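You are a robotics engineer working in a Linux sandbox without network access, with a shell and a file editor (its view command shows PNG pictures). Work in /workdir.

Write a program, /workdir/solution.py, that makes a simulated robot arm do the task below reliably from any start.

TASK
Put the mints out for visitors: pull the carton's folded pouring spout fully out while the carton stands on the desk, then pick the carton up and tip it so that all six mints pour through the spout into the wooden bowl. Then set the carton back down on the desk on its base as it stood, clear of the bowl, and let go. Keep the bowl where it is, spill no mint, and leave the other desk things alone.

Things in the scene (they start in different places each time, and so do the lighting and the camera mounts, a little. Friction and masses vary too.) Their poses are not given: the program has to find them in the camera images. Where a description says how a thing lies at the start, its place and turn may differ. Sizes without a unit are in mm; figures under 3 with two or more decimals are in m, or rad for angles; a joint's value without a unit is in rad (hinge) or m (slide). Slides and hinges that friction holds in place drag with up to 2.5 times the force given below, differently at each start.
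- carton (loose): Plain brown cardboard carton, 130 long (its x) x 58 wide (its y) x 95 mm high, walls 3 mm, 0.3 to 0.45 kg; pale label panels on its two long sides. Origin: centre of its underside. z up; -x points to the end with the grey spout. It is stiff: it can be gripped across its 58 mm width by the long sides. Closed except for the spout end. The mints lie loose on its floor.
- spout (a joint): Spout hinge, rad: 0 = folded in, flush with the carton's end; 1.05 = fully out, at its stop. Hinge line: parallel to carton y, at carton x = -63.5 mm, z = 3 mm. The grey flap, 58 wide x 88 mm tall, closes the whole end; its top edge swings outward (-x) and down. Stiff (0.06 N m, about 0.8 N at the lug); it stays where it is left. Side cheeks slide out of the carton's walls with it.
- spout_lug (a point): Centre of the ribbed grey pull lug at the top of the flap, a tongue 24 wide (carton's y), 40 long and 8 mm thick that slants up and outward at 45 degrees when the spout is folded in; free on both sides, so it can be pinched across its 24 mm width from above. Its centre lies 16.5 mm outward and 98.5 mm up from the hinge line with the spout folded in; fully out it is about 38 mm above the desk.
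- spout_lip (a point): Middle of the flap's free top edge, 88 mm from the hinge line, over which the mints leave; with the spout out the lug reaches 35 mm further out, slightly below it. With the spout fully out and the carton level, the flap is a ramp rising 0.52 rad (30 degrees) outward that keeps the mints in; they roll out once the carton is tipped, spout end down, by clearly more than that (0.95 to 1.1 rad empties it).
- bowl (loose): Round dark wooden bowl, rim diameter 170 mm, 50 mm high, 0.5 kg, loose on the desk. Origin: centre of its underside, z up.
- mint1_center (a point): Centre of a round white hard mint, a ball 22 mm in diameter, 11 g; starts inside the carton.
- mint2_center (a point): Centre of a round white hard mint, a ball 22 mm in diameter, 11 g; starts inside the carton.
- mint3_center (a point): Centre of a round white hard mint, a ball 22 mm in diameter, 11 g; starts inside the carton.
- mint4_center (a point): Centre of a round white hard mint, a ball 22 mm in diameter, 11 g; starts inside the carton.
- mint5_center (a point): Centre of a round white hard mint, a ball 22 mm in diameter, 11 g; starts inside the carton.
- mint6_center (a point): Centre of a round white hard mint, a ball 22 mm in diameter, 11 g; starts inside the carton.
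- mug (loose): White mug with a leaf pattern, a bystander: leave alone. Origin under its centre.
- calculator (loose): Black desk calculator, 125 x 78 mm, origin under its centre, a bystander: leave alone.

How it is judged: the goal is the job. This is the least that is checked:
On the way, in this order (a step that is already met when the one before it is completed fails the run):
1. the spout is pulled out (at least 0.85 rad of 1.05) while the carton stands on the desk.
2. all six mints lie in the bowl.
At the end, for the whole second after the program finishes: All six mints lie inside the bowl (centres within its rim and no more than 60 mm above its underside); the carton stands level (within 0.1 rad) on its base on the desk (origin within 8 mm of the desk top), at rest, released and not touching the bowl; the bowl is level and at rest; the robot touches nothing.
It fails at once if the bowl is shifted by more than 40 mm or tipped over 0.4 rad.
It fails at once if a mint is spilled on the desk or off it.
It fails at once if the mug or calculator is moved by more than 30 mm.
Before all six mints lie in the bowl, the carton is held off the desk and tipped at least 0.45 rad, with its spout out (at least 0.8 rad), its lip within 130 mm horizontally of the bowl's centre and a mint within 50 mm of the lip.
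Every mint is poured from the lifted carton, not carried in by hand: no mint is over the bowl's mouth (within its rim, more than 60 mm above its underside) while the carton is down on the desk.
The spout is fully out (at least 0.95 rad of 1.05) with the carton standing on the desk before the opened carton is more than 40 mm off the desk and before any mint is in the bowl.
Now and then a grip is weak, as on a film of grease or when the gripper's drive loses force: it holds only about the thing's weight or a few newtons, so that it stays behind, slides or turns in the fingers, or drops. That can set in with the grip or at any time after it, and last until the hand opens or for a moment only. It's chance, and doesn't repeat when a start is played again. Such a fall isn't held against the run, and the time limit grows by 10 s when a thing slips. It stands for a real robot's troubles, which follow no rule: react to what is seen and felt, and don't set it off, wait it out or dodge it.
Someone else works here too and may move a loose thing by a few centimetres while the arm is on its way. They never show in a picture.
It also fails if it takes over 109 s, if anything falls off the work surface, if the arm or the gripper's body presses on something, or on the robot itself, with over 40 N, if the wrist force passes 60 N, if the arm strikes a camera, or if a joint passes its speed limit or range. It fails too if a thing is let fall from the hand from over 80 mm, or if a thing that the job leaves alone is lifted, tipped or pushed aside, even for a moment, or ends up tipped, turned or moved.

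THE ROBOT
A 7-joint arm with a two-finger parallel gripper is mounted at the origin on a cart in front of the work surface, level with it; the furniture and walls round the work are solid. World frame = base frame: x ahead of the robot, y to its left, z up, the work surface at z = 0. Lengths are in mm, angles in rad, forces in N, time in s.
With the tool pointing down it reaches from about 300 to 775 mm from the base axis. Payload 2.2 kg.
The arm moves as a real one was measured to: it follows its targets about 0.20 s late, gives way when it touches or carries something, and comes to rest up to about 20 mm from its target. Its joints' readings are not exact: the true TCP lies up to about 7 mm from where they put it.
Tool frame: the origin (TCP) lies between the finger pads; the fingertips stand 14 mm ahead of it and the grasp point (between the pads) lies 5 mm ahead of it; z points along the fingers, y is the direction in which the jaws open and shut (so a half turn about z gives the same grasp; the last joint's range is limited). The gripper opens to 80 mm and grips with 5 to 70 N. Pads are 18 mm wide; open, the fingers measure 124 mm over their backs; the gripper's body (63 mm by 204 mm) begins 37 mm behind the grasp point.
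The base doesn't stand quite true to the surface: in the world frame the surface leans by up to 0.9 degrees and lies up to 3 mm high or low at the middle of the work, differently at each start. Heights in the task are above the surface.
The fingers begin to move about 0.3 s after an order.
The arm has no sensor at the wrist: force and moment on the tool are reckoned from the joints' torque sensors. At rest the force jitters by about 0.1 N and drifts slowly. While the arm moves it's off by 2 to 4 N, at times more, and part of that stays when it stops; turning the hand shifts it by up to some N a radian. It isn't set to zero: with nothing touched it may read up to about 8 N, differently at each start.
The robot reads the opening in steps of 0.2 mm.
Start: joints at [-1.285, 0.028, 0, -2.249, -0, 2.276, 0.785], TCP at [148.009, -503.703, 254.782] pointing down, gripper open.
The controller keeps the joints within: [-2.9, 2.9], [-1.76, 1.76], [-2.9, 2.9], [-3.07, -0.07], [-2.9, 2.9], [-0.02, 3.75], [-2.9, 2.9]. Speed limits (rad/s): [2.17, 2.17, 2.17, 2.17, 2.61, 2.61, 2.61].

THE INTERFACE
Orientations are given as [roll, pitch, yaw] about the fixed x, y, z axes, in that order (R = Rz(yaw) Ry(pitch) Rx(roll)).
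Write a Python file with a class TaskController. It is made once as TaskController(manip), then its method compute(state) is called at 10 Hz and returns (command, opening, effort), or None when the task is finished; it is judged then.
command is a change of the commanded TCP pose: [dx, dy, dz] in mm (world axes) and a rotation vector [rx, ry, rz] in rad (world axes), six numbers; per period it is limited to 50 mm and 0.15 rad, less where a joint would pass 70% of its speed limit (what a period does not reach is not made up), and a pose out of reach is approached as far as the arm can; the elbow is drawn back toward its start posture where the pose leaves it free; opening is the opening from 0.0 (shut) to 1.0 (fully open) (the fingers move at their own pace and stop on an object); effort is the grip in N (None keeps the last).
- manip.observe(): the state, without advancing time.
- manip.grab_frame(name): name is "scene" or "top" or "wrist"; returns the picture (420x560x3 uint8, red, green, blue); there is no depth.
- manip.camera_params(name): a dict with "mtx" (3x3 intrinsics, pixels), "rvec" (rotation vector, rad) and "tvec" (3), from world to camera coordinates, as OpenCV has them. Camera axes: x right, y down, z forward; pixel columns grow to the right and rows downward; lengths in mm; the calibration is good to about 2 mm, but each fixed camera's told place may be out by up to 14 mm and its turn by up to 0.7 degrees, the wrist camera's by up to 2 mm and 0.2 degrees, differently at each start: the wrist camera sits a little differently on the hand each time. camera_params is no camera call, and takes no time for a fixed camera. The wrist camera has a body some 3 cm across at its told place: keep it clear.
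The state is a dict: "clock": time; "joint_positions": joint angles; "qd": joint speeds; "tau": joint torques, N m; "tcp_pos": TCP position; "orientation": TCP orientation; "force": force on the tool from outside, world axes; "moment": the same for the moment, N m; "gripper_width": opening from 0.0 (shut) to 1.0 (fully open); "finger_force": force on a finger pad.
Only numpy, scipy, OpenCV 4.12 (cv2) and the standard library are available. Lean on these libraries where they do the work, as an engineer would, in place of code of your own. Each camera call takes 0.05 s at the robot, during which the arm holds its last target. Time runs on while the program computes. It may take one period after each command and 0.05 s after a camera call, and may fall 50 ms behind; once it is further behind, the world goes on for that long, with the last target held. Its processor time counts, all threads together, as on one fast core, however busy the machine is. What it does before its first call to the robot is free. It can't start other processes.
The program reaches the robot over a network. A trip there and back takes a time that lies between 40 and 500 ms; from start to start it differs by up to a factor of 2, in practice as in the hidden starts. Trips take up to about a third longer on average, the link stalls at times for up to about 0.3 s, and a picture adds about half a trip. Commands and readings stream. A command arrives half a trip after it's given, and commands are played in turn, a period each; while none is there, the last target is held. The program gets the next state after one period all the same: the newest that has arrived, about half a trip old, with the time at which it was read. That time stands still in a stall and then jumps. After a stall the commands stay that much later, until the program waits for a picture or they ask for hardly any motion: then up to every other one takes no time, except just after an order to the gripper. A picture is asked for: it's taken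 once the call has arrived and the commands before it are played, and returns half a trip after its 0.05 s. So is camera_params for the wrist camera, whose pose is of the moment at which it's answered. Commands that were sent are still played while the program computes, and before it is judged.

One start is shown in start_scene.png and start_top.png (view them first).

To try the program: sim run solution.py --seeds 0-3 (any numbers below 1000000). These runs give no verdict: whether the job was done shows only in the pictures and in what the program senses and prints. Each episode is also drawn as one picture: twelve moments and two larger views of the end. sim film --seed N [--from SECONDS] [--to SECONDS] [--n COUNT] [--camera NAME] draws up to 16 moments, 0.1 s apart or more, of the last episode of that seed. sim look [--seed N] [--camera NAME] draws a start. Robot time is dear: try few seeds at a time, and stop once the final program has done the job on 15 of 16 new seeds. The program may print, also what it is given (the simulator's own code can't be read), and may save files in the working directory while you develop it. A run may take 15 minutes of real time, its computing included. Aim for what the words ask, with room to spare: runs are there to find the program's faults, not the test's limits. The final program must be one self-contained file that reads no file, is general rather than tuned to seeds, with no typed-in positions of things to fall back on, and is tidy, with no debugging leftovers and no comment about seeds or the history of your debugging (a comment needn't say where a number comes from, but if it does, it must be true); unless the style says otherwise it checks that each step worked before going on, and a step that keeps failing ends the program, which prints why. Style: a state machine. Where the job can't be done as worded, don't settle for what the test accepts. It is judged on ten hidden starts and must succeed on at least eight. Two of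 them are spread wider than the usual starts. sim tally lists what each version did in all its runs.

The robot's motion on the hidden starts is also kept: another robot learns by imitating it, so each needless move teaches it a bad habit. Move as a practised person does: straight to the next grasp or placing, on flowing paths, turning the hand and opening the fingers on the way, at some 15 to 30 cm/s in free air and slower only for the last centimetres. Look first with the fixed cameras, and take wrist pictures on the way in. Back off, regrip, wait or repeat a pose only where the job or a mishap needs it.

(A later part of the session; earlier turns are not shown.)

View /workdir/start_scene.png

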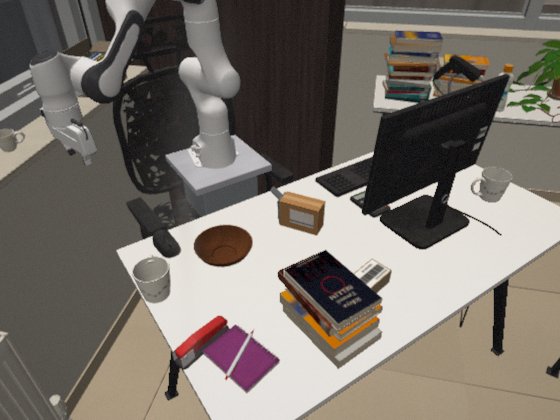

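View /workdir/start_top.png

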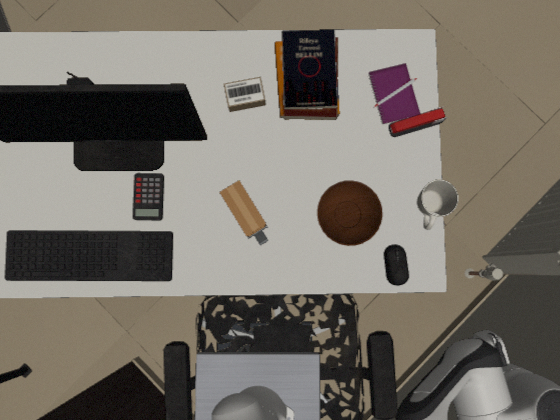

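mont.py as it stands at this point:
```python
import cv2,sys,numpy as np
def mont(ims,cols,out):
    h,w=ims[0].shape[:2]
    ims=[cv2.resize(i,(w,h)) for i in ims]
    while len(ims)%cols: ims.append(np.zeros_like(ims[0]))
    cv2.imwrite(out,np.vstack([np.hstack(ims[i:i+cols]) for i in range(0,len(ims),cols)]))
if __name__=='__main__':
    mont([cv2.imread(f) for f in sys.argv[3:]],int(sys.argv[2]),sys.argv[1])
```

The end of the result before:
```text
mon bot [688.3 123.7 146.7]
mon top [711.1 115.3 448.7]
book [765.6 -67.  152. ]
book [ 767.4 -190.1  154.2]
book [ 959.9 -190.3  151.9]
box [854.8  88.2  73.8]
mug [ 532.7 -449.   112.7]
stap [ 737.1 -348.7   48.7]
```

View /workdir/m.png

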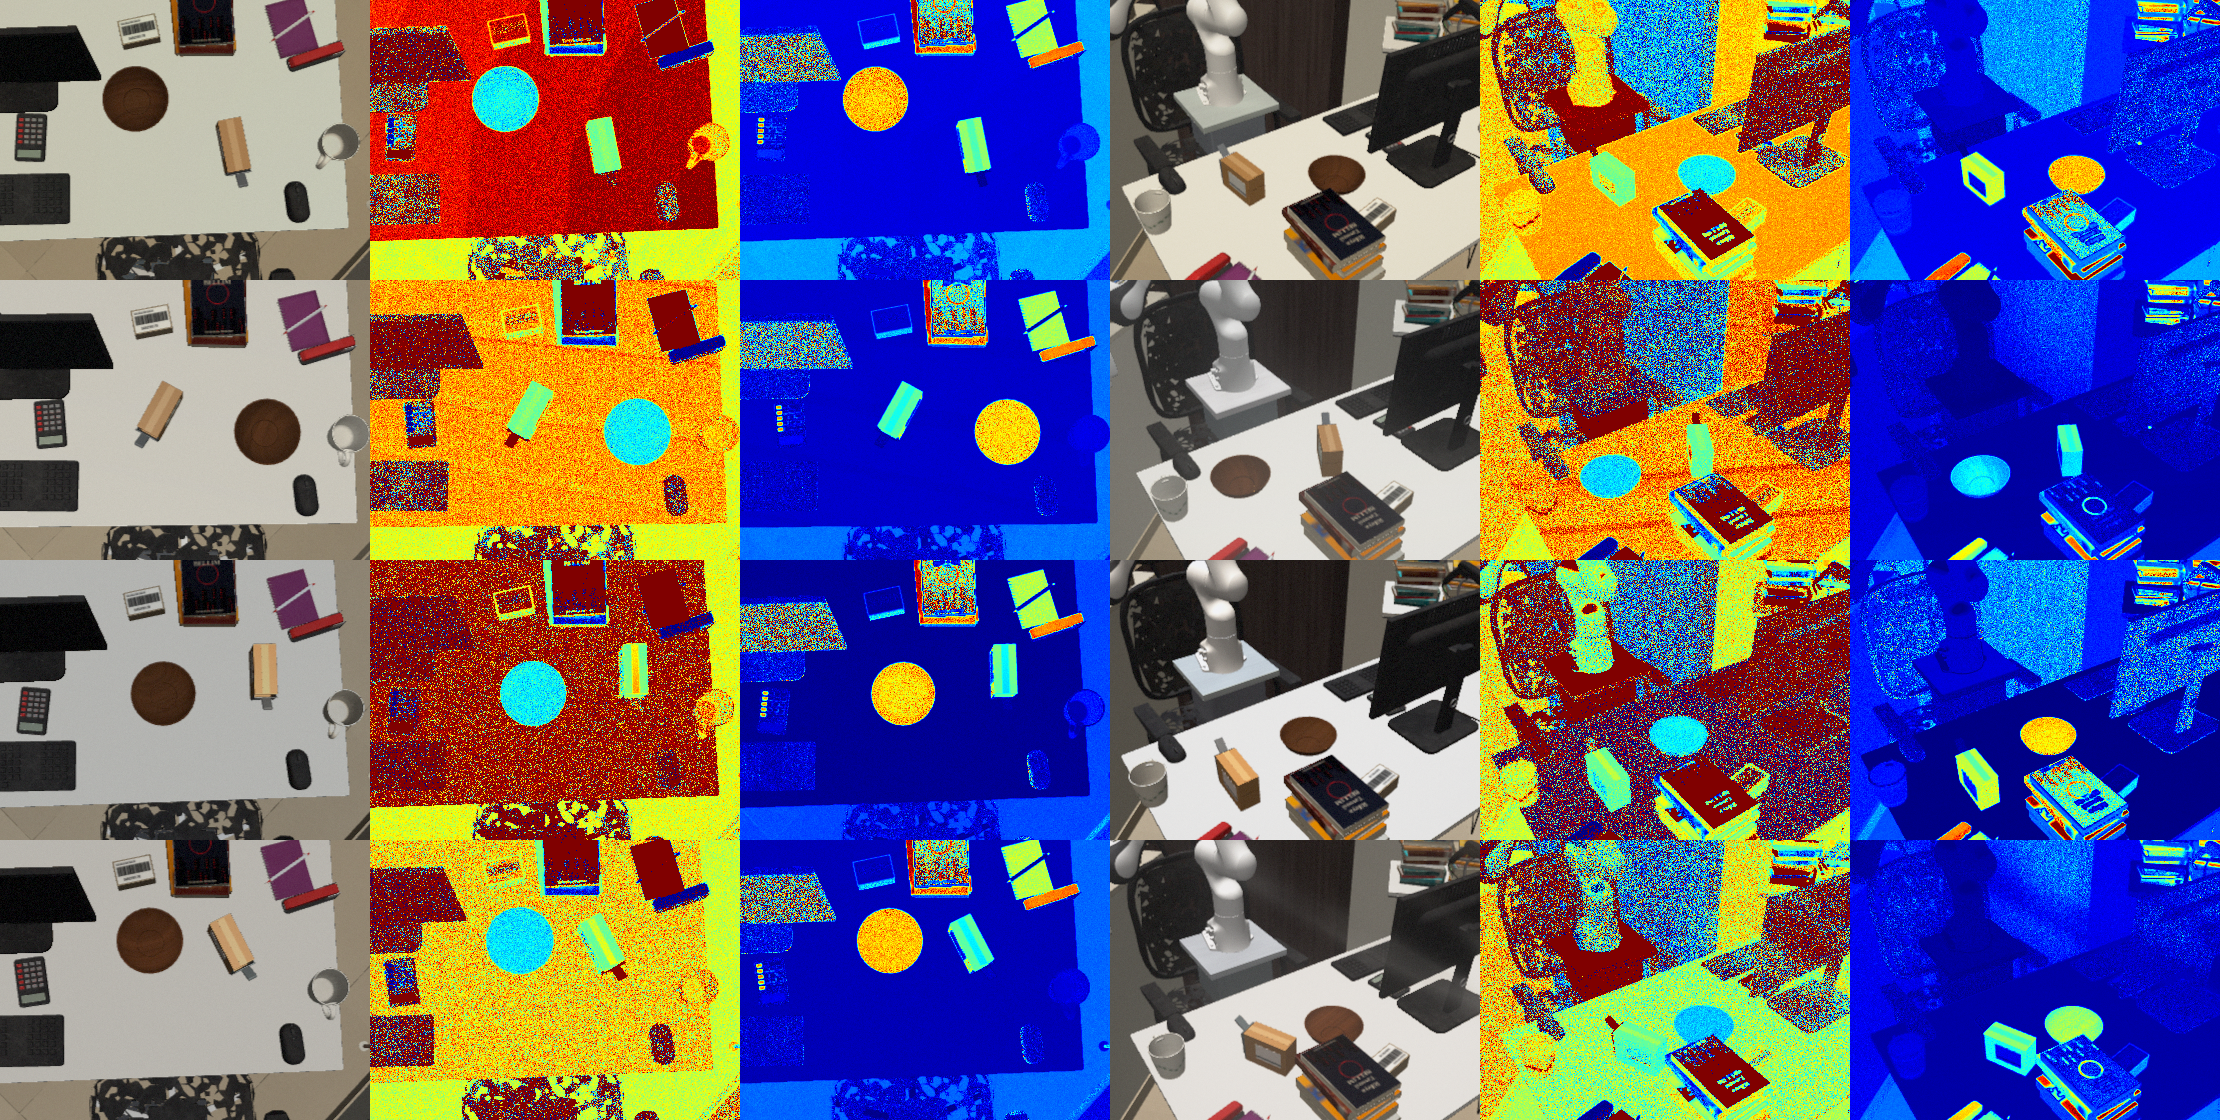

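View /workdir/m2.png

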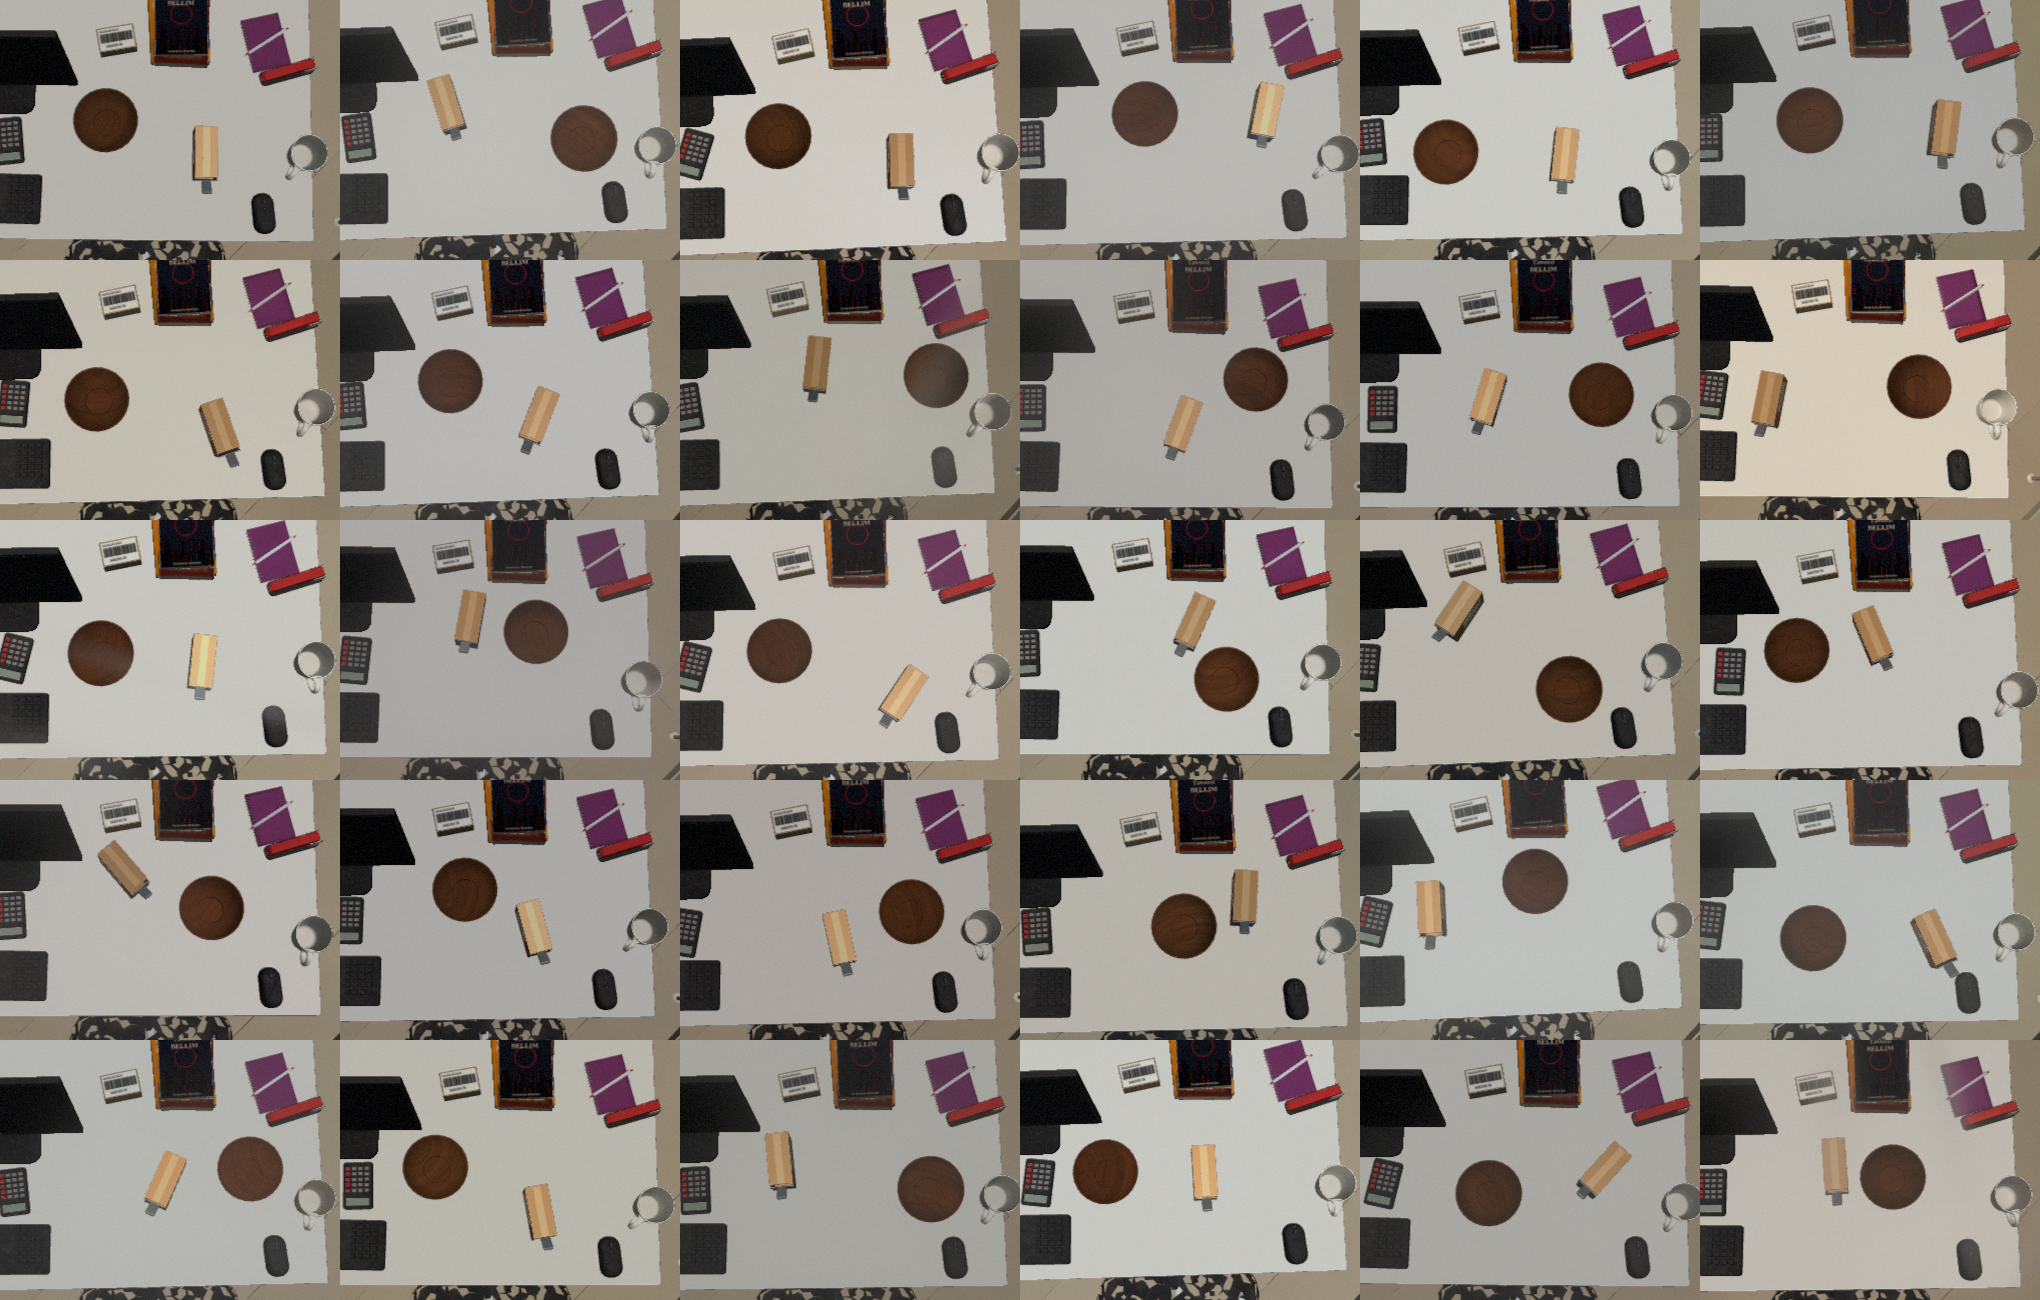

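```bash
cd /workdir; cat > probe2.py <<'E'
import numpy as np, pickle, time, cv2
from scipy.spatial.transform import Rotation as Ro
def rot(p): return Ro.from_euler('xyz',[np.pi,-p[4],p[3]])
class TaskController:
    def __init__(s,m): s.m=m; s.g=s.run(); s.log=[]; s.fr=[]
    def compute(s,st):
        s.st=st
        r=next(s.g,None)
        s.log.append((st,s.p.copy()))
        if r is None: pickle.dump((s.log,s.fr),open('/workdir/d/q_%d.pkl'%time.time_ns(),'wb'))
        return r
    def shot(s,c):
        im=s.m.grab_frame(c); o=s.m.observe(); p=s.m.camera_params(c); s.fr.append((c,im,p,o,s.m.observe())); return im,p
    def go(s,g,T,o=1.):
        a=s.p.copy(); n=int(T*10)
        for i in range(1,n+1):
            u=i/n; p=a+(g-a)*(3*u*u-2*u**3)
            c=np.r_[p[:3]-s.p[:3],(rot(p)*rot(s.p).inv()).as_rotvec()]; s.p=p
            yield c,o,20
    def run(s):
        s.p=np.r_[s.st['tcp_pos'],s.st['orientation'][2],0]
        im,p=s.shot('top'); s.shot('scene')
        h=cv2.cvtColor(cv2.GaussianBlur(im,(3,3),0),cv2.COLOR_RGB2HSV)
        m=cv2.inRange(h,(10,80,140),(25,170,255)); m[:130]=0; m[280:]=0; m[:,430:]=0
        c=max(cv2.findContours(m,0,1)[0],key=cv2.contourArea)[:,0].astype(float)
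        R=cv2.Rodrigues(np.array(p['rvec'],float))[0];C=-R.T@np.ravel(p['tvec'])
        d=np.c_[c,np.ones(len(c))]@np.linalg.inv(p['mtx']).T@R; w=C+d*((95-C[2])/d[:,2:])
        vx,vy,x,y=cv2.fitLine(w[:,:2].astype('f4'),cv2.DIST_L2,0,.01,.01).ravel(); yaw=np.arctan(vy/vx)
        print(x,y,yaw)
        P=lambda a,z,t:np.array([x+a*np.cos(yaw),y+a*np.sin(yaw),z,yaw,t])
        yield from s.go(P(-15,220,0),3); s.shot('wrist')
        yield from s.go(s.p,1); s.shot('wrist'); s.shot('scene'); s.shot('top')
        yield from s.go(P(-70,150,-.3),1.2,.7)
        yield from s.go(s.p,1,.7); s.shot('wrist')
        yield from s.go(P(-150,170,.3),2,.3)
        yield from s.go(s.p,.6,.3)
        yield from s.go(P(25,175,-.3),1.5)
        yield from s.go(s.p,.8); s.shot('wrist')
        yield from s.go(s.p+[10,10,-10,0,0],2)
E
sim run probe2.py --seeds 2-3; cat > a3.py <<'E'
import pickle,glob,cv2,numpy as np
from mont import mont
np.set_printoptions(precision=2,suppress=True,linewidth=200)
ims=[]
for k,f in enumerate(sorted(glob.glob('d/q_*'))):
    log,fr=pickle.load(open(f,'rb'))
    ims+=[x[1][...,::-1] for x in fr[2:]]
    for i,(st,p) in enumerate(log):
        if i%(2 if k==0 else 6)==0: print('%.2f'%st['clock'],p,st['tcp_pos']-p[:3],100*np.array([st['orientation'][2]-p[3],-st['orientation'][1]-p[4],st['orientation'][0]%(2*np.pi)-np.pi]),st['force'].round(1),st['joint_positions'],'%.2f'%st['gripper_width'])
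    for x in fr: print(x[0],x[3]['clock'],x[4]['clock'],x[3]['tcp_pos'],x[4]['tcp_pos'])
mont(ims,3,'m.png')
E
python3 a3.py; python3 -c "import matplotlib"
```

View /workdir/m.png

```text
seed 2: ran (19.03 s)
  peaks (forces smoothed over 0.04 s; joint_speed as a share of its limit): {'wrist_N': 0.92, 'joint_speed': 0.43}
  printed:
    533.49255 -176.7664 0.20929846
seed 3: ran (19.95 s)
  peaks (forces smoothed over 0.04 s; joint_speed as a share of its limit): {'wrist_N': 0.92, 'joint_speed': 0.44}
  printed:
    519.16656 -183.9015 0.25441855
seed 2 drawn, picture: /workdir/pics/film_10_2.png
seed 3 drawn, picture: /workdir/pics/film_10_3.png
2 run
0.00 [ 148.38 -499.98  251.44   -1.28    0.  ] [-1.16 -1.02  0.1 ] [-0.5  -0.78  0.  ] [1.  0.8 1.7] [-1.29  0.03  0.   -2.26  0.    2.28  0.79] 1.00
1.07 [ 157.23 -492.22  250.66   -1.24    0.  ] [-10.01  -8.77   0.88] [-4.31 -0.78  0.  ] [0.8 0.7 1.5] [-1.29  0.03  0.   -2.26 -0.    2.28  0.79] 1.00
1.27 [ 173.69 -477.79  249.21   -1.17    0.  ] [-26.48 -23.21   2.34] [-11.4   -0.78   0.  ] [0.8 0.9 1.7] [-1.29  0.03  0.   -2.26  0.    2.28  0.79] 1.00
1.46 [ 196.52 -457.78  247.19   -1.07    0.  ] [-48.69 -42.68   3.98] [-21.09  -0.87   0.  ] [ 0.3 -0.3  1.2] [-1.28  0.03  0.   -2.26  0.    2.28  0.79] 1.00
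1.66 [ 224.42 -433.32  244.73   -0.95    0.  ] [-67.77 -61.58   3.48] [-30.2   -1.56   0.05] [-0.2  1.1 -0.1] [-1.28  0.03  0.01 -2.26  0.    2.28  0.78] 1.00
1.87 [ 256.14 -405.52  241.93   -0.82    0.  ] [-80.2  -75.88   2.04] [-36.67  -2.68   0.17] [ 1.  -0.3 -0.7] [-1.25  0.02  0.03 -2.28 -0.    2.28  0.75] 1.00
2.06 [ 290.4  -375.48  238.91   -0.67    0.  ] [-91.25 -87.1    3.25] [-42.05  -3.12   0.25] [ 1.1  1.4 -0.7] [-1.22  0.    0.06 -2.31 -0.    2.28  0.71] 1.00
2.27 [ 325.93 -344.34  235.77   -0.52    0.  ] [-97.06 -92.44   4.53] [-44.81  -3.16   0.18] [ 0.3 -0.8  0.8] [-1.18 -0.02  0.09 -2.35 -0.    2.29  0.66] 1.00
2.47 [ 361.46 -313.19  232.64   -0.36    0.  ] [-100.82  -95.04    5.23] [-46.35  -3.16  -0.  ] [ 0.7 -0.3 -0.1] [-1.13 -0.04  0.13 -2.38 -0.    2.3   0.61] 1.00
2.67 [ 395.73 -283.16  229.61   -0.21    0.  ] [-101.29  -94.27    5.56] [-46.26  -3.14  -0.19] [-0.5  0.4 -1.7] [-1.07 -0.06  0.16 -2.4   0.    2.32  0.56] 1.00
2.87 [ 427.44 -255.35  226.81   -0.08    0.  ] [-98.46 -89.97   5.94] [-44.64  -3.02  -0.23] [ 0.3 -0.5  0.1] [-1.   -0.06  0.2  -2.41  0.    2.33  0.5 ] 1.00
3.07 [ 455.35 -230.89  224.35    0.04    0.  ] [-93.65 -81.32   8.28] [-41.5   -2.62  -0.41] [-0.6  0.5  0.3] [-0.94 -0.06  0.23 -2.41  0.    2.33  0.45] 1.00
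3.27 [ 478.17 -210.89  222.34    0.14    0.  ] [-87.35 -67.95   8.5 ] [-36.85  -2.15  -0.44] [-0.8  0.2 -0.4] [-0.87 -0.05  0.26 -2.41  0.    2.34  0.4 ] 1.00
3.47 [ 494.64 -196.45  220.88    0.21    0.  ] [-75.24 -53.2    7.56] [-30.75  -1.72   0.13] [ 0.6  1.  -0.3] [-0.81 -0.02  0.28 -2.39  0.    2.35  0.35] 1.00
3.67 [ 503.48 -188.7   220.1     0.25    0.  ] [-58.07 -37.66   6.17] [-23.32  -1.21   0.84] [-1.7 -0.3 -0.5] [-0.76  0.01  0.29 -2.35 -0.    2.35  0.3 ] 1.00
3.86 [ 504.65 -187.68  220.      0.25    0.  ] [-37.66 -20.69   3.97] [-14.5   -0.9    0.94] [-1.3  0.4 -0.9] [-0.72  0.05  0.3  -2.31 -0.01  2.35  0.27] 1.00
4.88 [ 504.65 -187.68  220.      0.25    0.  ] [-6.7   1.76 -0.66] [-1.91 -0.2   1.18] [-2.4  0.1  1.1] [-0.64  0.11  0.29 -2.25 -0.03  2.35  0.21] 1.00
5.08 [ 504.65 -187.68  220.      0.25    0.  ] [-6.7   1.76 -0.66] [-1.91 -0.2   1.18] [-2.1  0.1  0.8] [-0.64  0.11  0.29 -2.25 -0.03  2.35  0.21] 1.00
5.28 [ 504.65 -187.68  220.      0.25    0.  ] [-6.79  1.42 -0.75] [-1.87 -0.27  1.1 ] [-1.8  1.  -0.1] [-0.63  0.11  0.28 -2.25 -0.03  2.35  0.21] 1.00
5.48 [ 504.65 -187.68  220.      0.25    0.  ] [-6.78  1.22 -0.88] [-1.78 -0.38  0.96] [-1.5  0.3  0.5] [-0.62  0.11  0.26 -2.25 -0.03  2.35  0.21] 1.00
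5.67 [ 503.6  -187.95  218.62    0.25   -0.01] [-5.71  1.35  0.38] [-1.7   0.1   0.82] [-0.4  0.4  0.4] [-0.6   0.11  0.24 -2.25 -0.03  2.35  0.21] 1.00
7.76 [ 496.33 -189.84  209.06    0.25   -0.05] [1.58 2.73 9.74] [-1.51  3.94  0.49] [-0.1  1.4  1.2] [-0.56  0.11  0.2  -2.25 -0.03  2.35  0.21] 1.00
7.96 [ 484.63 -192.88  193.67    0.25   -0.11] [13.28  5.77 25.13] [-1.51 10.54  0.49] [-0.1  1.3  1.1] [-0.56  0.11  0.2  -2.25 -0.03  2.35  0.21] 1.00
8.16 [ 471.44 -196.31  176.33    0.25   -0.19] [26.    8.74 41.27] [-1.57 17.73  0.55] [-0.1  0.6 -0.1] [-0.55  0.11  0.19 -2.25 -0.03  2.35  0.21] 1.00
8.36 [ 459.74 -199.36  160.94    0.25   -0.25] [31.67  9.48 48.13] [-0.29 20.99  0.82] [ 0.3 -0.2  0.9] [-0.54  0.13  0.18 -2.25 -0.06  2.33  0.21] 0.81
8.56 [ 452.47 -201.25  151.38    0.25   -0.29] [27.56  7.53 42.41] [ 0.69 18.83  1.21] [ 0.4  0.5 -0.3] [-0.52  0.15  0.15 -2.25 -0.1   2.3   0.23] 0.70
8.76 [ 451.42 -201.52  150.      0.25   -0.3 ] [15.86  4.73 26.27] [ 0.91 12.34  1.47] [-0.1  0.6 -0.1] [-0.5   0.18  0.13 -2.25 -0.15  2.27  0.26] 0.70
8.96 [ 451.42 -201.52  150.      0.25   -0.3 ] [ 4.46  2.42 10.6 ] [0.98 6.19 1.69] [-0.2 -0.   0. ] [-0.49  0.21  0.11 -2.25 -0.19  2.25  0.28] 0.70
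9.16 [ 451.42 -201.52  150.      0.25   -0.3 ] [-2.39  1.18  0.59] [0.97 2.6  1.85] [-1.6 -0.6 -0.2] [-0.47  0.23  0.09 -2.25 -0.21  2.23  0.3 ] 0.70
9.36 [ 451.42 -201.52  150.      0.25   -0.3 ] [-3.78  0.97 -1.62] [0.94 1.82 1.84] [-1.7  0.1  0.6] [-0.46  0.23  0.08 -2.25 -0.22  2.23  0.3 ] 0.70
9.56 [ 451.42 -201.52  150.      0.25   -0.3 ] [-3.71  0.77 -1.53] [0.94 1.7  1.66] [-1.2 -0.2  0.8] [-0.45  0.23  0.07 -2.25 -0.22  2.23  0.3 ] 0.70
9.76 [ 450.86 -201.67  150.15    0.25   -0.3 ] [-3.2   0.7  -1.65] [0.92 1.14 1.5 ] [-1.1  0.1  1. ] [-0.44  0.23  0.06 -2.25 -0.22  2.23  0.3 ] 0.70
10.78 [ 446.72 -202.74  151.22    0.25   -0.26] [ 0.8   1.33 -2.7 ] [ 0.89 -2.33  1.14] [-1.1  0.3  0.7] [-0.42  0.23  0.04 -2.25 -0.22  2.23  0.3 ] 0.70
10.98 [ 439.32 -204.67  153.12    0.25   -0.21] [ 8.2   3.25 -4.61] [ 0.89 -8.06  1.14] [-1.1  0.4  0.9] [-0.42  0.23  0.04 -2.25 -0.22  2.23  0.3 ] 0.70
11.18 [ 429.61 -207.19  155.63    0.25   -0.13] [17.54  4.95 -7.12] [  0.71 -15.64   1.08] [-0.5  0.8  0.9] [-0.42  0.23  0.04 -2.25 -0.22  2.23  0.3 ] 0.70
11.38 [ 418.49 -210.08  158.5     0.25   -0.04] [ 28.75   4.24 -10.28] [ -0.08 -23.22   0.44] [-0.5  0.2  0.2] [-0.42  0.23  0.03 -2.25 -0.22  2.25  0.3 ] 0.52
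11.58 [ 406.92 -213.09  161.5     0.25    0.04] [ 37.68   5.25 -14.44] [ -0.62 -27.4    0.19] [-0.8  0.4  0.1] [-0.42  0.21  0.02 -2.29 -0.19  2.31  0.28] 0.31
11.78 [ 395.81 -215.98  164.37    0.25    0.13] [ 40.79   5.72 -15.47] [ -0.7  -28.7    0.63] [-0.9 -0.4  0.2] [-0.44  0.17  0.01 -2.36 -0.14  2.4   0.22] 0.30
11.97 [ 386.09 -218.51  166.88    0.25    0.21] [ 39.81   4.94 -14.78] [ -0.83 -27.94   1.2 ] [-0.2 -0.8 -0.1] [-0.46  0.12  0.01 -2.43 -0.06  2.49  0.13] 0.30
12.18 [ 378.7  -220.43  168.78    0.25    0.26] [ 34.64   4.24 -13.28] [ -0.99 -24.21   1.87] [-0.3  0.1  0.8] [-0.49  0.07  0.   -2.51  0.05  2.59  0.01] 0.30
12.38 [ 374.56 -221.51  169.85    0.25    0.3 ] [ 27.31   3.53 -11.29] [ -1.17 -18.93   2.38] [-0.2 -0.2  1.7] [-0.5   0.03 -0.01 -2.58  0.19  2.66 -0.13] 0.30
12.58 [ 374.   -221.65  170.      0.25    0.3 ] [17.22  1.77 -8.71] [ -1.3  -11.75   2.69] [ 0.9  0.8 -1. ] [-0.5  -0.01 -0.02 -2.63  0.35  2.71 -0.29] 0.30
12.78 [ 374.   -221.65  170.      0.25    0.3 ] [ 7.72 -1.05 -6.46] [-1.35 -6.1   2.72] [-2.1  0.9  0.8] [-0.5  -0.04 -0.03 -2.66  0.49  2.74 -0.43] 0.30
12.98 [ 374.   -221.65  170.      0.25    0.3 ] [ 1.59 -3.05 -4.85] [-1.2  -3.05  2.61] [ 0.1 -0.1 -1.8] [-0.5  -0.05 -0.04 -2.68  0.56  2.75 -0.51] 0.30
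13.18 [ 376.15 -221.09  170.06    0.25    0.29] [-2.06 -3.48 -4.11] [-0.96 -1.6   2.47] [-0.7  0.3 -0.6] [-0.5  -0.06 -0.04 -2.69  0.58  2.75 -0.52] 0.30
13.38 [ 391.61 -217.07  170.52    0.25    0.24] [-17.23  -6.85  -4.48] [-0.83  3.93  2.42] [-0.2  0.2 -1.3] [-0.5  -0.06 -0.04 -2.69  0.58  2.75 -0.52] 0.30
13.58 [ 417.91 -210.23  171.3     0.25    0.14] [-43.51 -13.66  -5.27] [-0.83 13.25  2.42] [-0.6  0.5 -1.5] [-0.49 -0.06 -0.04 -2.69  0.58  2.75 -0.52] 0.30
13.78 [ 450.22 -201.83  172.25    0.25    0.03] [-75.25 -21.14  -6.21] [-0.21 24.37  2.22] [-2.1 -0.3  0.2] [-0.49 -0.06 -0.04 -2.69  0.57  2.75 -0.52] 0.30
13.97 [ 483.74 -193.11  173.24    0.25   -0.09] [-100.93  -26.47   -3.66] [ 0.96 32.03  0.4 ] [-1.7 -0.  -1.6] [-0.49 -0.06 -0.03 -2.67  0.44  2.75 -0.39] 0.46
14.18 [ 513.65 -185.34  174.12    0.25   -0.19] [-106.75  -23.32    1.32] [ 1.62 34.14 -0.1 ] [-0.9 -0.4  1.3] [-0.48 -0.03  0.   -2.6   0.22  2.67 -0.16] 0.72
14.38 [ 535.13 -179.75  174.76    0.25   -0.27] [-99.64 -18.91   3.52] [ 1.63 31.64  0.23] [-0.6 -1.2  0.2] [-0.46  0.04  0.02 -2.49  0.05  2.56  0.04] 0.96
14.58 [ 543.36 -177.61  175.      0.25   -0.3 ] [-74.38 -11.67   4.64] [ 1.47 22.97  0.74] [-1.8  0.2  0.7] [-0.41  0.13  0.03 -2.32 -0.06  2.39  0.19] 1.00
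14.78 [ 543.36 -177.61  175.      0.25   -0.3 ] [-45.24  -4.48   4.54] [ 1.38 13.29  1.16] [-0.6 -0.6 -0.1] [-0.36  0.23  0.03 -2.17 -0.12  2.25  0.27] 1.00
14.98 [ 543.36 -177.61  175.      0.25   -0.3 ] [-20.24   1.31   2.48] [1.36 5.59 1.55] [-1.1 -0.7  0.8] [-0.33  0.32  0.03 -2.03 -0.15  2.13  0.32] 1.00
15.18 [ 543.36 -177.61  175.      0.25   -0.3 ] [-7.56  3.2  -0.81] [1.32 2.51 1.86] [0.9 0.4 0.5] [-0.31  0.37  0.03 -1.95 -0.16  2.07  0.34] 1.00
15.38 [ 543.36 -177.61  175.      0.25   -0.3 ] [-4.65  1.16 -2.4 ] [1.05 1.79 1.95] [-0.3 -0.1  0.7] [-0.31  0.39  0.03 -1.93 -0.16  2.06  0.34] 1.00
16.43 [ 543.64 -177.33  174.72    0.25   -0.3 ] [-4.68 -0.49 -1.33] [0.83 1.42 1.35] [ 0.4 -0.4  1.1] [-0.29  0.39  0.01 -1.93 -0.16  2.06  0.34] 1.00
16.63 [ 544.4  -176.57  173.96    0.25   -0.3 ] [-5.44 -1.25 -0.57] [0.83 1.42 1.35] [ 0.6 -0.5  0.9] [-0.29  0.39  0.01 -1.93 -0.16  2.06  0.34] 1.00
16.83 [ 545.52 -175.45  172.84    0.25   -0.3 ] [-6.58 -2.44  0.55] [0.82 1.41 1.32] [ 0.3 -0.5  0.6] [-0.29  0.39  0.01 -1.93 -0.16  2.06  0.34] 1.00
17.03 [ 546.88 -174.09  171.48    0.25   -0.3 ] [-7.91 -3.7   1.92] [0.85 1.33 1.2 ] [0.2 0.1 0.9] [-0.29  0.39  0.01 -1.93 -0.16  2.06  0.34] 1.00
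17.23 [ 548.36 -172.61  170.      0.25   -0.3 ] [-8.97 -4.5   2.99] [0.99 1.22 1.09] [1.3 0.7 1.3] [-0.28  0.39  0.   -1.93 -0.16  2.06  0.34] 1.00
17.43 [ 549.84 -171.13  168.52    0.25   -0.3 ] [-9.6  -5.04  3.49] [1.21 1.07 1.02] [-1.   1.1  1.3] [-0.28  0.39 -0.   -1.93 -0.16  2.06  0.34] 1.00
17.62 [ 551.2  -169.77  167.16    0.25   -0.3 ] [-9.89 -5.35  3.62] [1.41 0.92 0.96] [-0.4  0.1  0.6] [-0.27  0.4  -0.   -1.92 -0.16  2.06  0.34] 1.00
17.83 [ 552.32 -168.65  166.04    0.25   -0.3 ] [-9.65 -5.16  3.31] [1.5  0.77 0.86] [0.3 0.7 0.8] [-0.27  0.4  -0.01 -1.92 -0.16  2.06  0.34] 1.00
18.03 [ 553.08 -167.89  165.28    0.25   -0.3 ] [-9.07 -4.62  2.68] [1.56 0.62 0.76] [-0.8 -0.4  0.6] [-0.26  0.41 -0.01 -1.92 -0.16  2.06  0.34] 1.00
18.23 [ 553.36 -167.61  165.      0.25   -0.3 ] [-8.1  -3.76  1.68] [1.6  0.49 0.66] [ 0.6 -1.5  1.4] [-0.26  0.41 -0.01 -1.91 -0.16  2.06  0.34] 1.00
top 0.3583 0.3583 [ 147.22 -500.99  251.54] [ 147.22 -500.99  251.54]
scene 0.8667 0.8667 [ 147.22 -501.    251.54] [ 147.22 -501.    251.54]
wrist 4.3833 4.6833 [ 497.55 -184.33  219.46] [ 497.93 -185.87  219.31]
wrist 6.1917 6.5 [ 497.9  -187.04  218.79] [ 497.92 -187.05  218.8 ]
scene 7.0083 7.0083 [ 497.9  -187.1   218.79] [ 497.9  -187.1   218.79]
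top 7.55 7.55 [ 497.91 -187.1   218.8 ] [ 497.91 -187.1   218.8 ]
wrist 10.2833 10.5833 [ 447.53 -201.34  148.5 ] [ 447.53 -201.39  148.51]
wrist 16.0167 16.325 [ 539.   -177.7   173.38] [ 538.96 -177.81  173.39]
0.00 [ 148.43 -499.96  251.44   -1.28    0.  ] [-1.21 -1.05  0.1 ] [-0.49 -0.78  0.  ] [-0.1  0.1 -2.1] [-1.29  0.03  0.   -2.26 -0.    2.28  0.79] 1.00
1.33 [ 198.47 -456.71  247.19   -1.08    0.  ] [-49.19 -42.78   3.41] [-20.12  -1.     0.01] [-0.7 -0.3 -2.1] [-1.28  0.03  0.   -2.26 -0.    2.28  0.79] 1.00
1.93 [ 296.08 -372.36  238.91   -0.69    0.  ] [-86.66 -82.23   2.82] [-37.64  -3.14   0.2 ] [-0.5  0.1 -2.8] [-1.21 -0.01  0.07 -2.32 -0.    2.28  0.71] 1.00
2.52 [ 405.58 -277.74  229.61   -0.25    0.  ] [-97.9  -89.56   5.08] [-41.84  -3.09  -0.32] [-0.3  1.1 -2.5] [-1.05 -0.05  0.17 -2.4   0.    2.32  0.58] 1.00
3.13 [ 491.29 -203.67  222.34    0.1     0.  ] [-85.35 -62.28   8.08] [-33.07  -1.91  -0.32] [-0.2  1.2 -1.7] [-0.85 -0.04  0.27 -2.39  0.    2.34  0.44] 1.00
3.73 [ 518.82 -179.88  220.      0.21    0.  ] [-32.8  -16.52   3.1 ] [-11.77  -0.61   0.76] [-0.9  1.1 -2.2] [-0.69  0.08  0.3  -2.27 -0.03  2.34  0.33] 1.00
5.03 [ 518.82 -179.88  220.      0.21    0.  ] [-6.29  0.95 -1.18] [-1.82  0.04  0.83] [ 0.9  2.2 -1.1] [-0.61  0.14  0.28 -2.21 -0.04  2.34  0.29] 1.00
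7.17 [ 510.41 -181.67  209.06    0.21   -0.05] [2.21 1.69 9.19] [-1.4   4.19  0.04] [-0.   1.6 -0.3] [-0.54  0.14  0.21 -2.21 -0.04  2.34  0.28] 1.00
7.78 [ 473.43 -189.53  160.94    0.21   -0.25] [29.11  7.3  44.52] [-0.26 19.53  0.94] [-0.9  3.3 -2.6] [-0.51  0.16  0.17 -2.21 -0.07  2.31  0.28] 0.75
8.38 [ 465.02 -191.31  150.      0.21   -0.3 ] [1.6  1.87 7.16] [0.99 4.94 1.85] [-0.5  1.  -2.3] [-0.46  0.24  0.11 -2.21 -0.18  2.22  0.34] 0.70
8.97 [ 465.02 -191.31  150.      0.21   -0.3 ] [-3.94  0.55 -1.22] [0.92 1.62 1.62] [ 0.9  0.3 -2.7] [-0.42  0.26  0.07 -2.21 -0.2   2.21  0.35] 0.70
10.27 [ 452.79 -193.91  153.12    0.21   -0.21] [ 8.06  2.43 -4.34] [ 0.86 -8.13  1.06] [-0.3 -0.1 -2.8] [-0.4   0.26  0.05 -2.21 -0.2   2.21  0.35] 0.70
10.87 [ 420.04 -200.86  161.5     0.21    0.04] [ 36.96   3.35 -14.51] [ -0.64 -26.05   0.05] [-0.5  1.  -3.5] [-0.4   0.23  0.02 -2.27 -0.17  2.31  0.33] 0.30
11.47 [ 391.52 -206.92  168.78    0.21    0.26] [ 32.92   2.71 -12.81] [ -0.99 -22.42   1.76] [-0.2  0.  -2.4] [-0.46  0.07  0.01 -2.51  0.07  2.6   0.07] 0.30
12.07 [ 386.77 -207.93  170.      0.21    0.3 ] [ 6.01 -1.91 -6.17] [-1.34 -5.2   2.58] [ 0.5  0.4 -2.9] [-0.47 -0.03 -0.01 -2.67  0.5   2.77 -0.35] 0.30
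12.66 [ 404.57 -204.15  170.52    0.21    0.24] [-17.3   -5.95  -4.64] [-0.81  3.81  2.27] [-0.1  0.  -2.2] [-0.46 -0.05 -0.02 -2.69  0.57  2.78 -0.42] 0.30
13.27 [ 497.69 -184.37  173.24    0.21   -0.09] [-96.66 -19.61  -1.57] [ 1.29 30.04  0.02] [-2.   1.1 -1.7] [-0.46 -0.04 -0.01 -2.65  0.36  2.75 -0.23] 0.54
13.87 [ 557.95 -171.57  175.      0.21   -0.3 ] [-67.68  -7.61   5.11] [ 1.38 20.3   1.  ] [-0.7  1.6 -2.6] [-0.37  0.18  0.03 -2.24 -0.07  2.34  0.27] 1.00
14.47 [ 557.95 -171.57  175.      0.21   -0.3 ] [-6.22  2.7  -1.79] [1.29 2.11 2.06] [ 0.2  1.4 -3. ] [-0.29  0.42  0.03 -1.89 -0.14  2.04  0.38] 1.00
15.76 [ 558.99 -170.53  173.96    0.21   -0.3 ] [-5.44 -1.33 -0.61] [0.86 1.38 1.48] [-1.   2.2 -2.2] [-0.27  0.42  0.01 -1.87 -0.14  2.03  0.38] 1.00
16.37 [ 562.95 -166.57  170.      0.21   -0.3 ] [-8.76 -4.34  2.69] [1.07 1.17 1.21] [-0.2  1.5 -2.3] [-0.26  0.43 -0.   -1.87 -0.14  2.03  0.38] 1.00
16.96 [ 566.91 -162.61  166.04    0.21   -0.3 ] [-9.29 -4.88  2.86] [1.5  0.78 0.97] [-0.7  0.1 -2.3] [-0.25  0.44 -0.01 -1.86 -0.14  2.03  0.38] 1.00
top 0.3 0.3 [ 147.22 -501.01  251.55] [ 147.22 -501.01  251.55]
scene 0.725 0.725 [ 147.22 -501.    251.54] [ 147.22 -501.    251.54]
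wrist 4.1833 4.4333 [ 511.92 -176.78  219.16] [ 512.6  -178.22  218.91]
wrist 5.8667 6.1167 [ 512.6  -179.92  218.26] [ 512.65 -179.88  218.26]
scene 6.55 6.55 [ 512.62 -179.98  218.26] [ 512.62 -179.98  218.26]
top 6.975 6.975 [ 512.62 -179.98  218.26] [ 512.62 -179.98  218.26]
wrist 9.6 9.8667 [ 460.88 -191.38  148.78] [ 460.9  -191.37  148.79]
wrist 15.2167 15.4667 [ 553.58 -171.76  173.34] [ 553.56 -171.82  173.35]
Traceback (most recent call last):
  File "<string>", line 1, in <module>
    import matplotlib
ModuleNotFoundError: No module named 'matplotlib'
```

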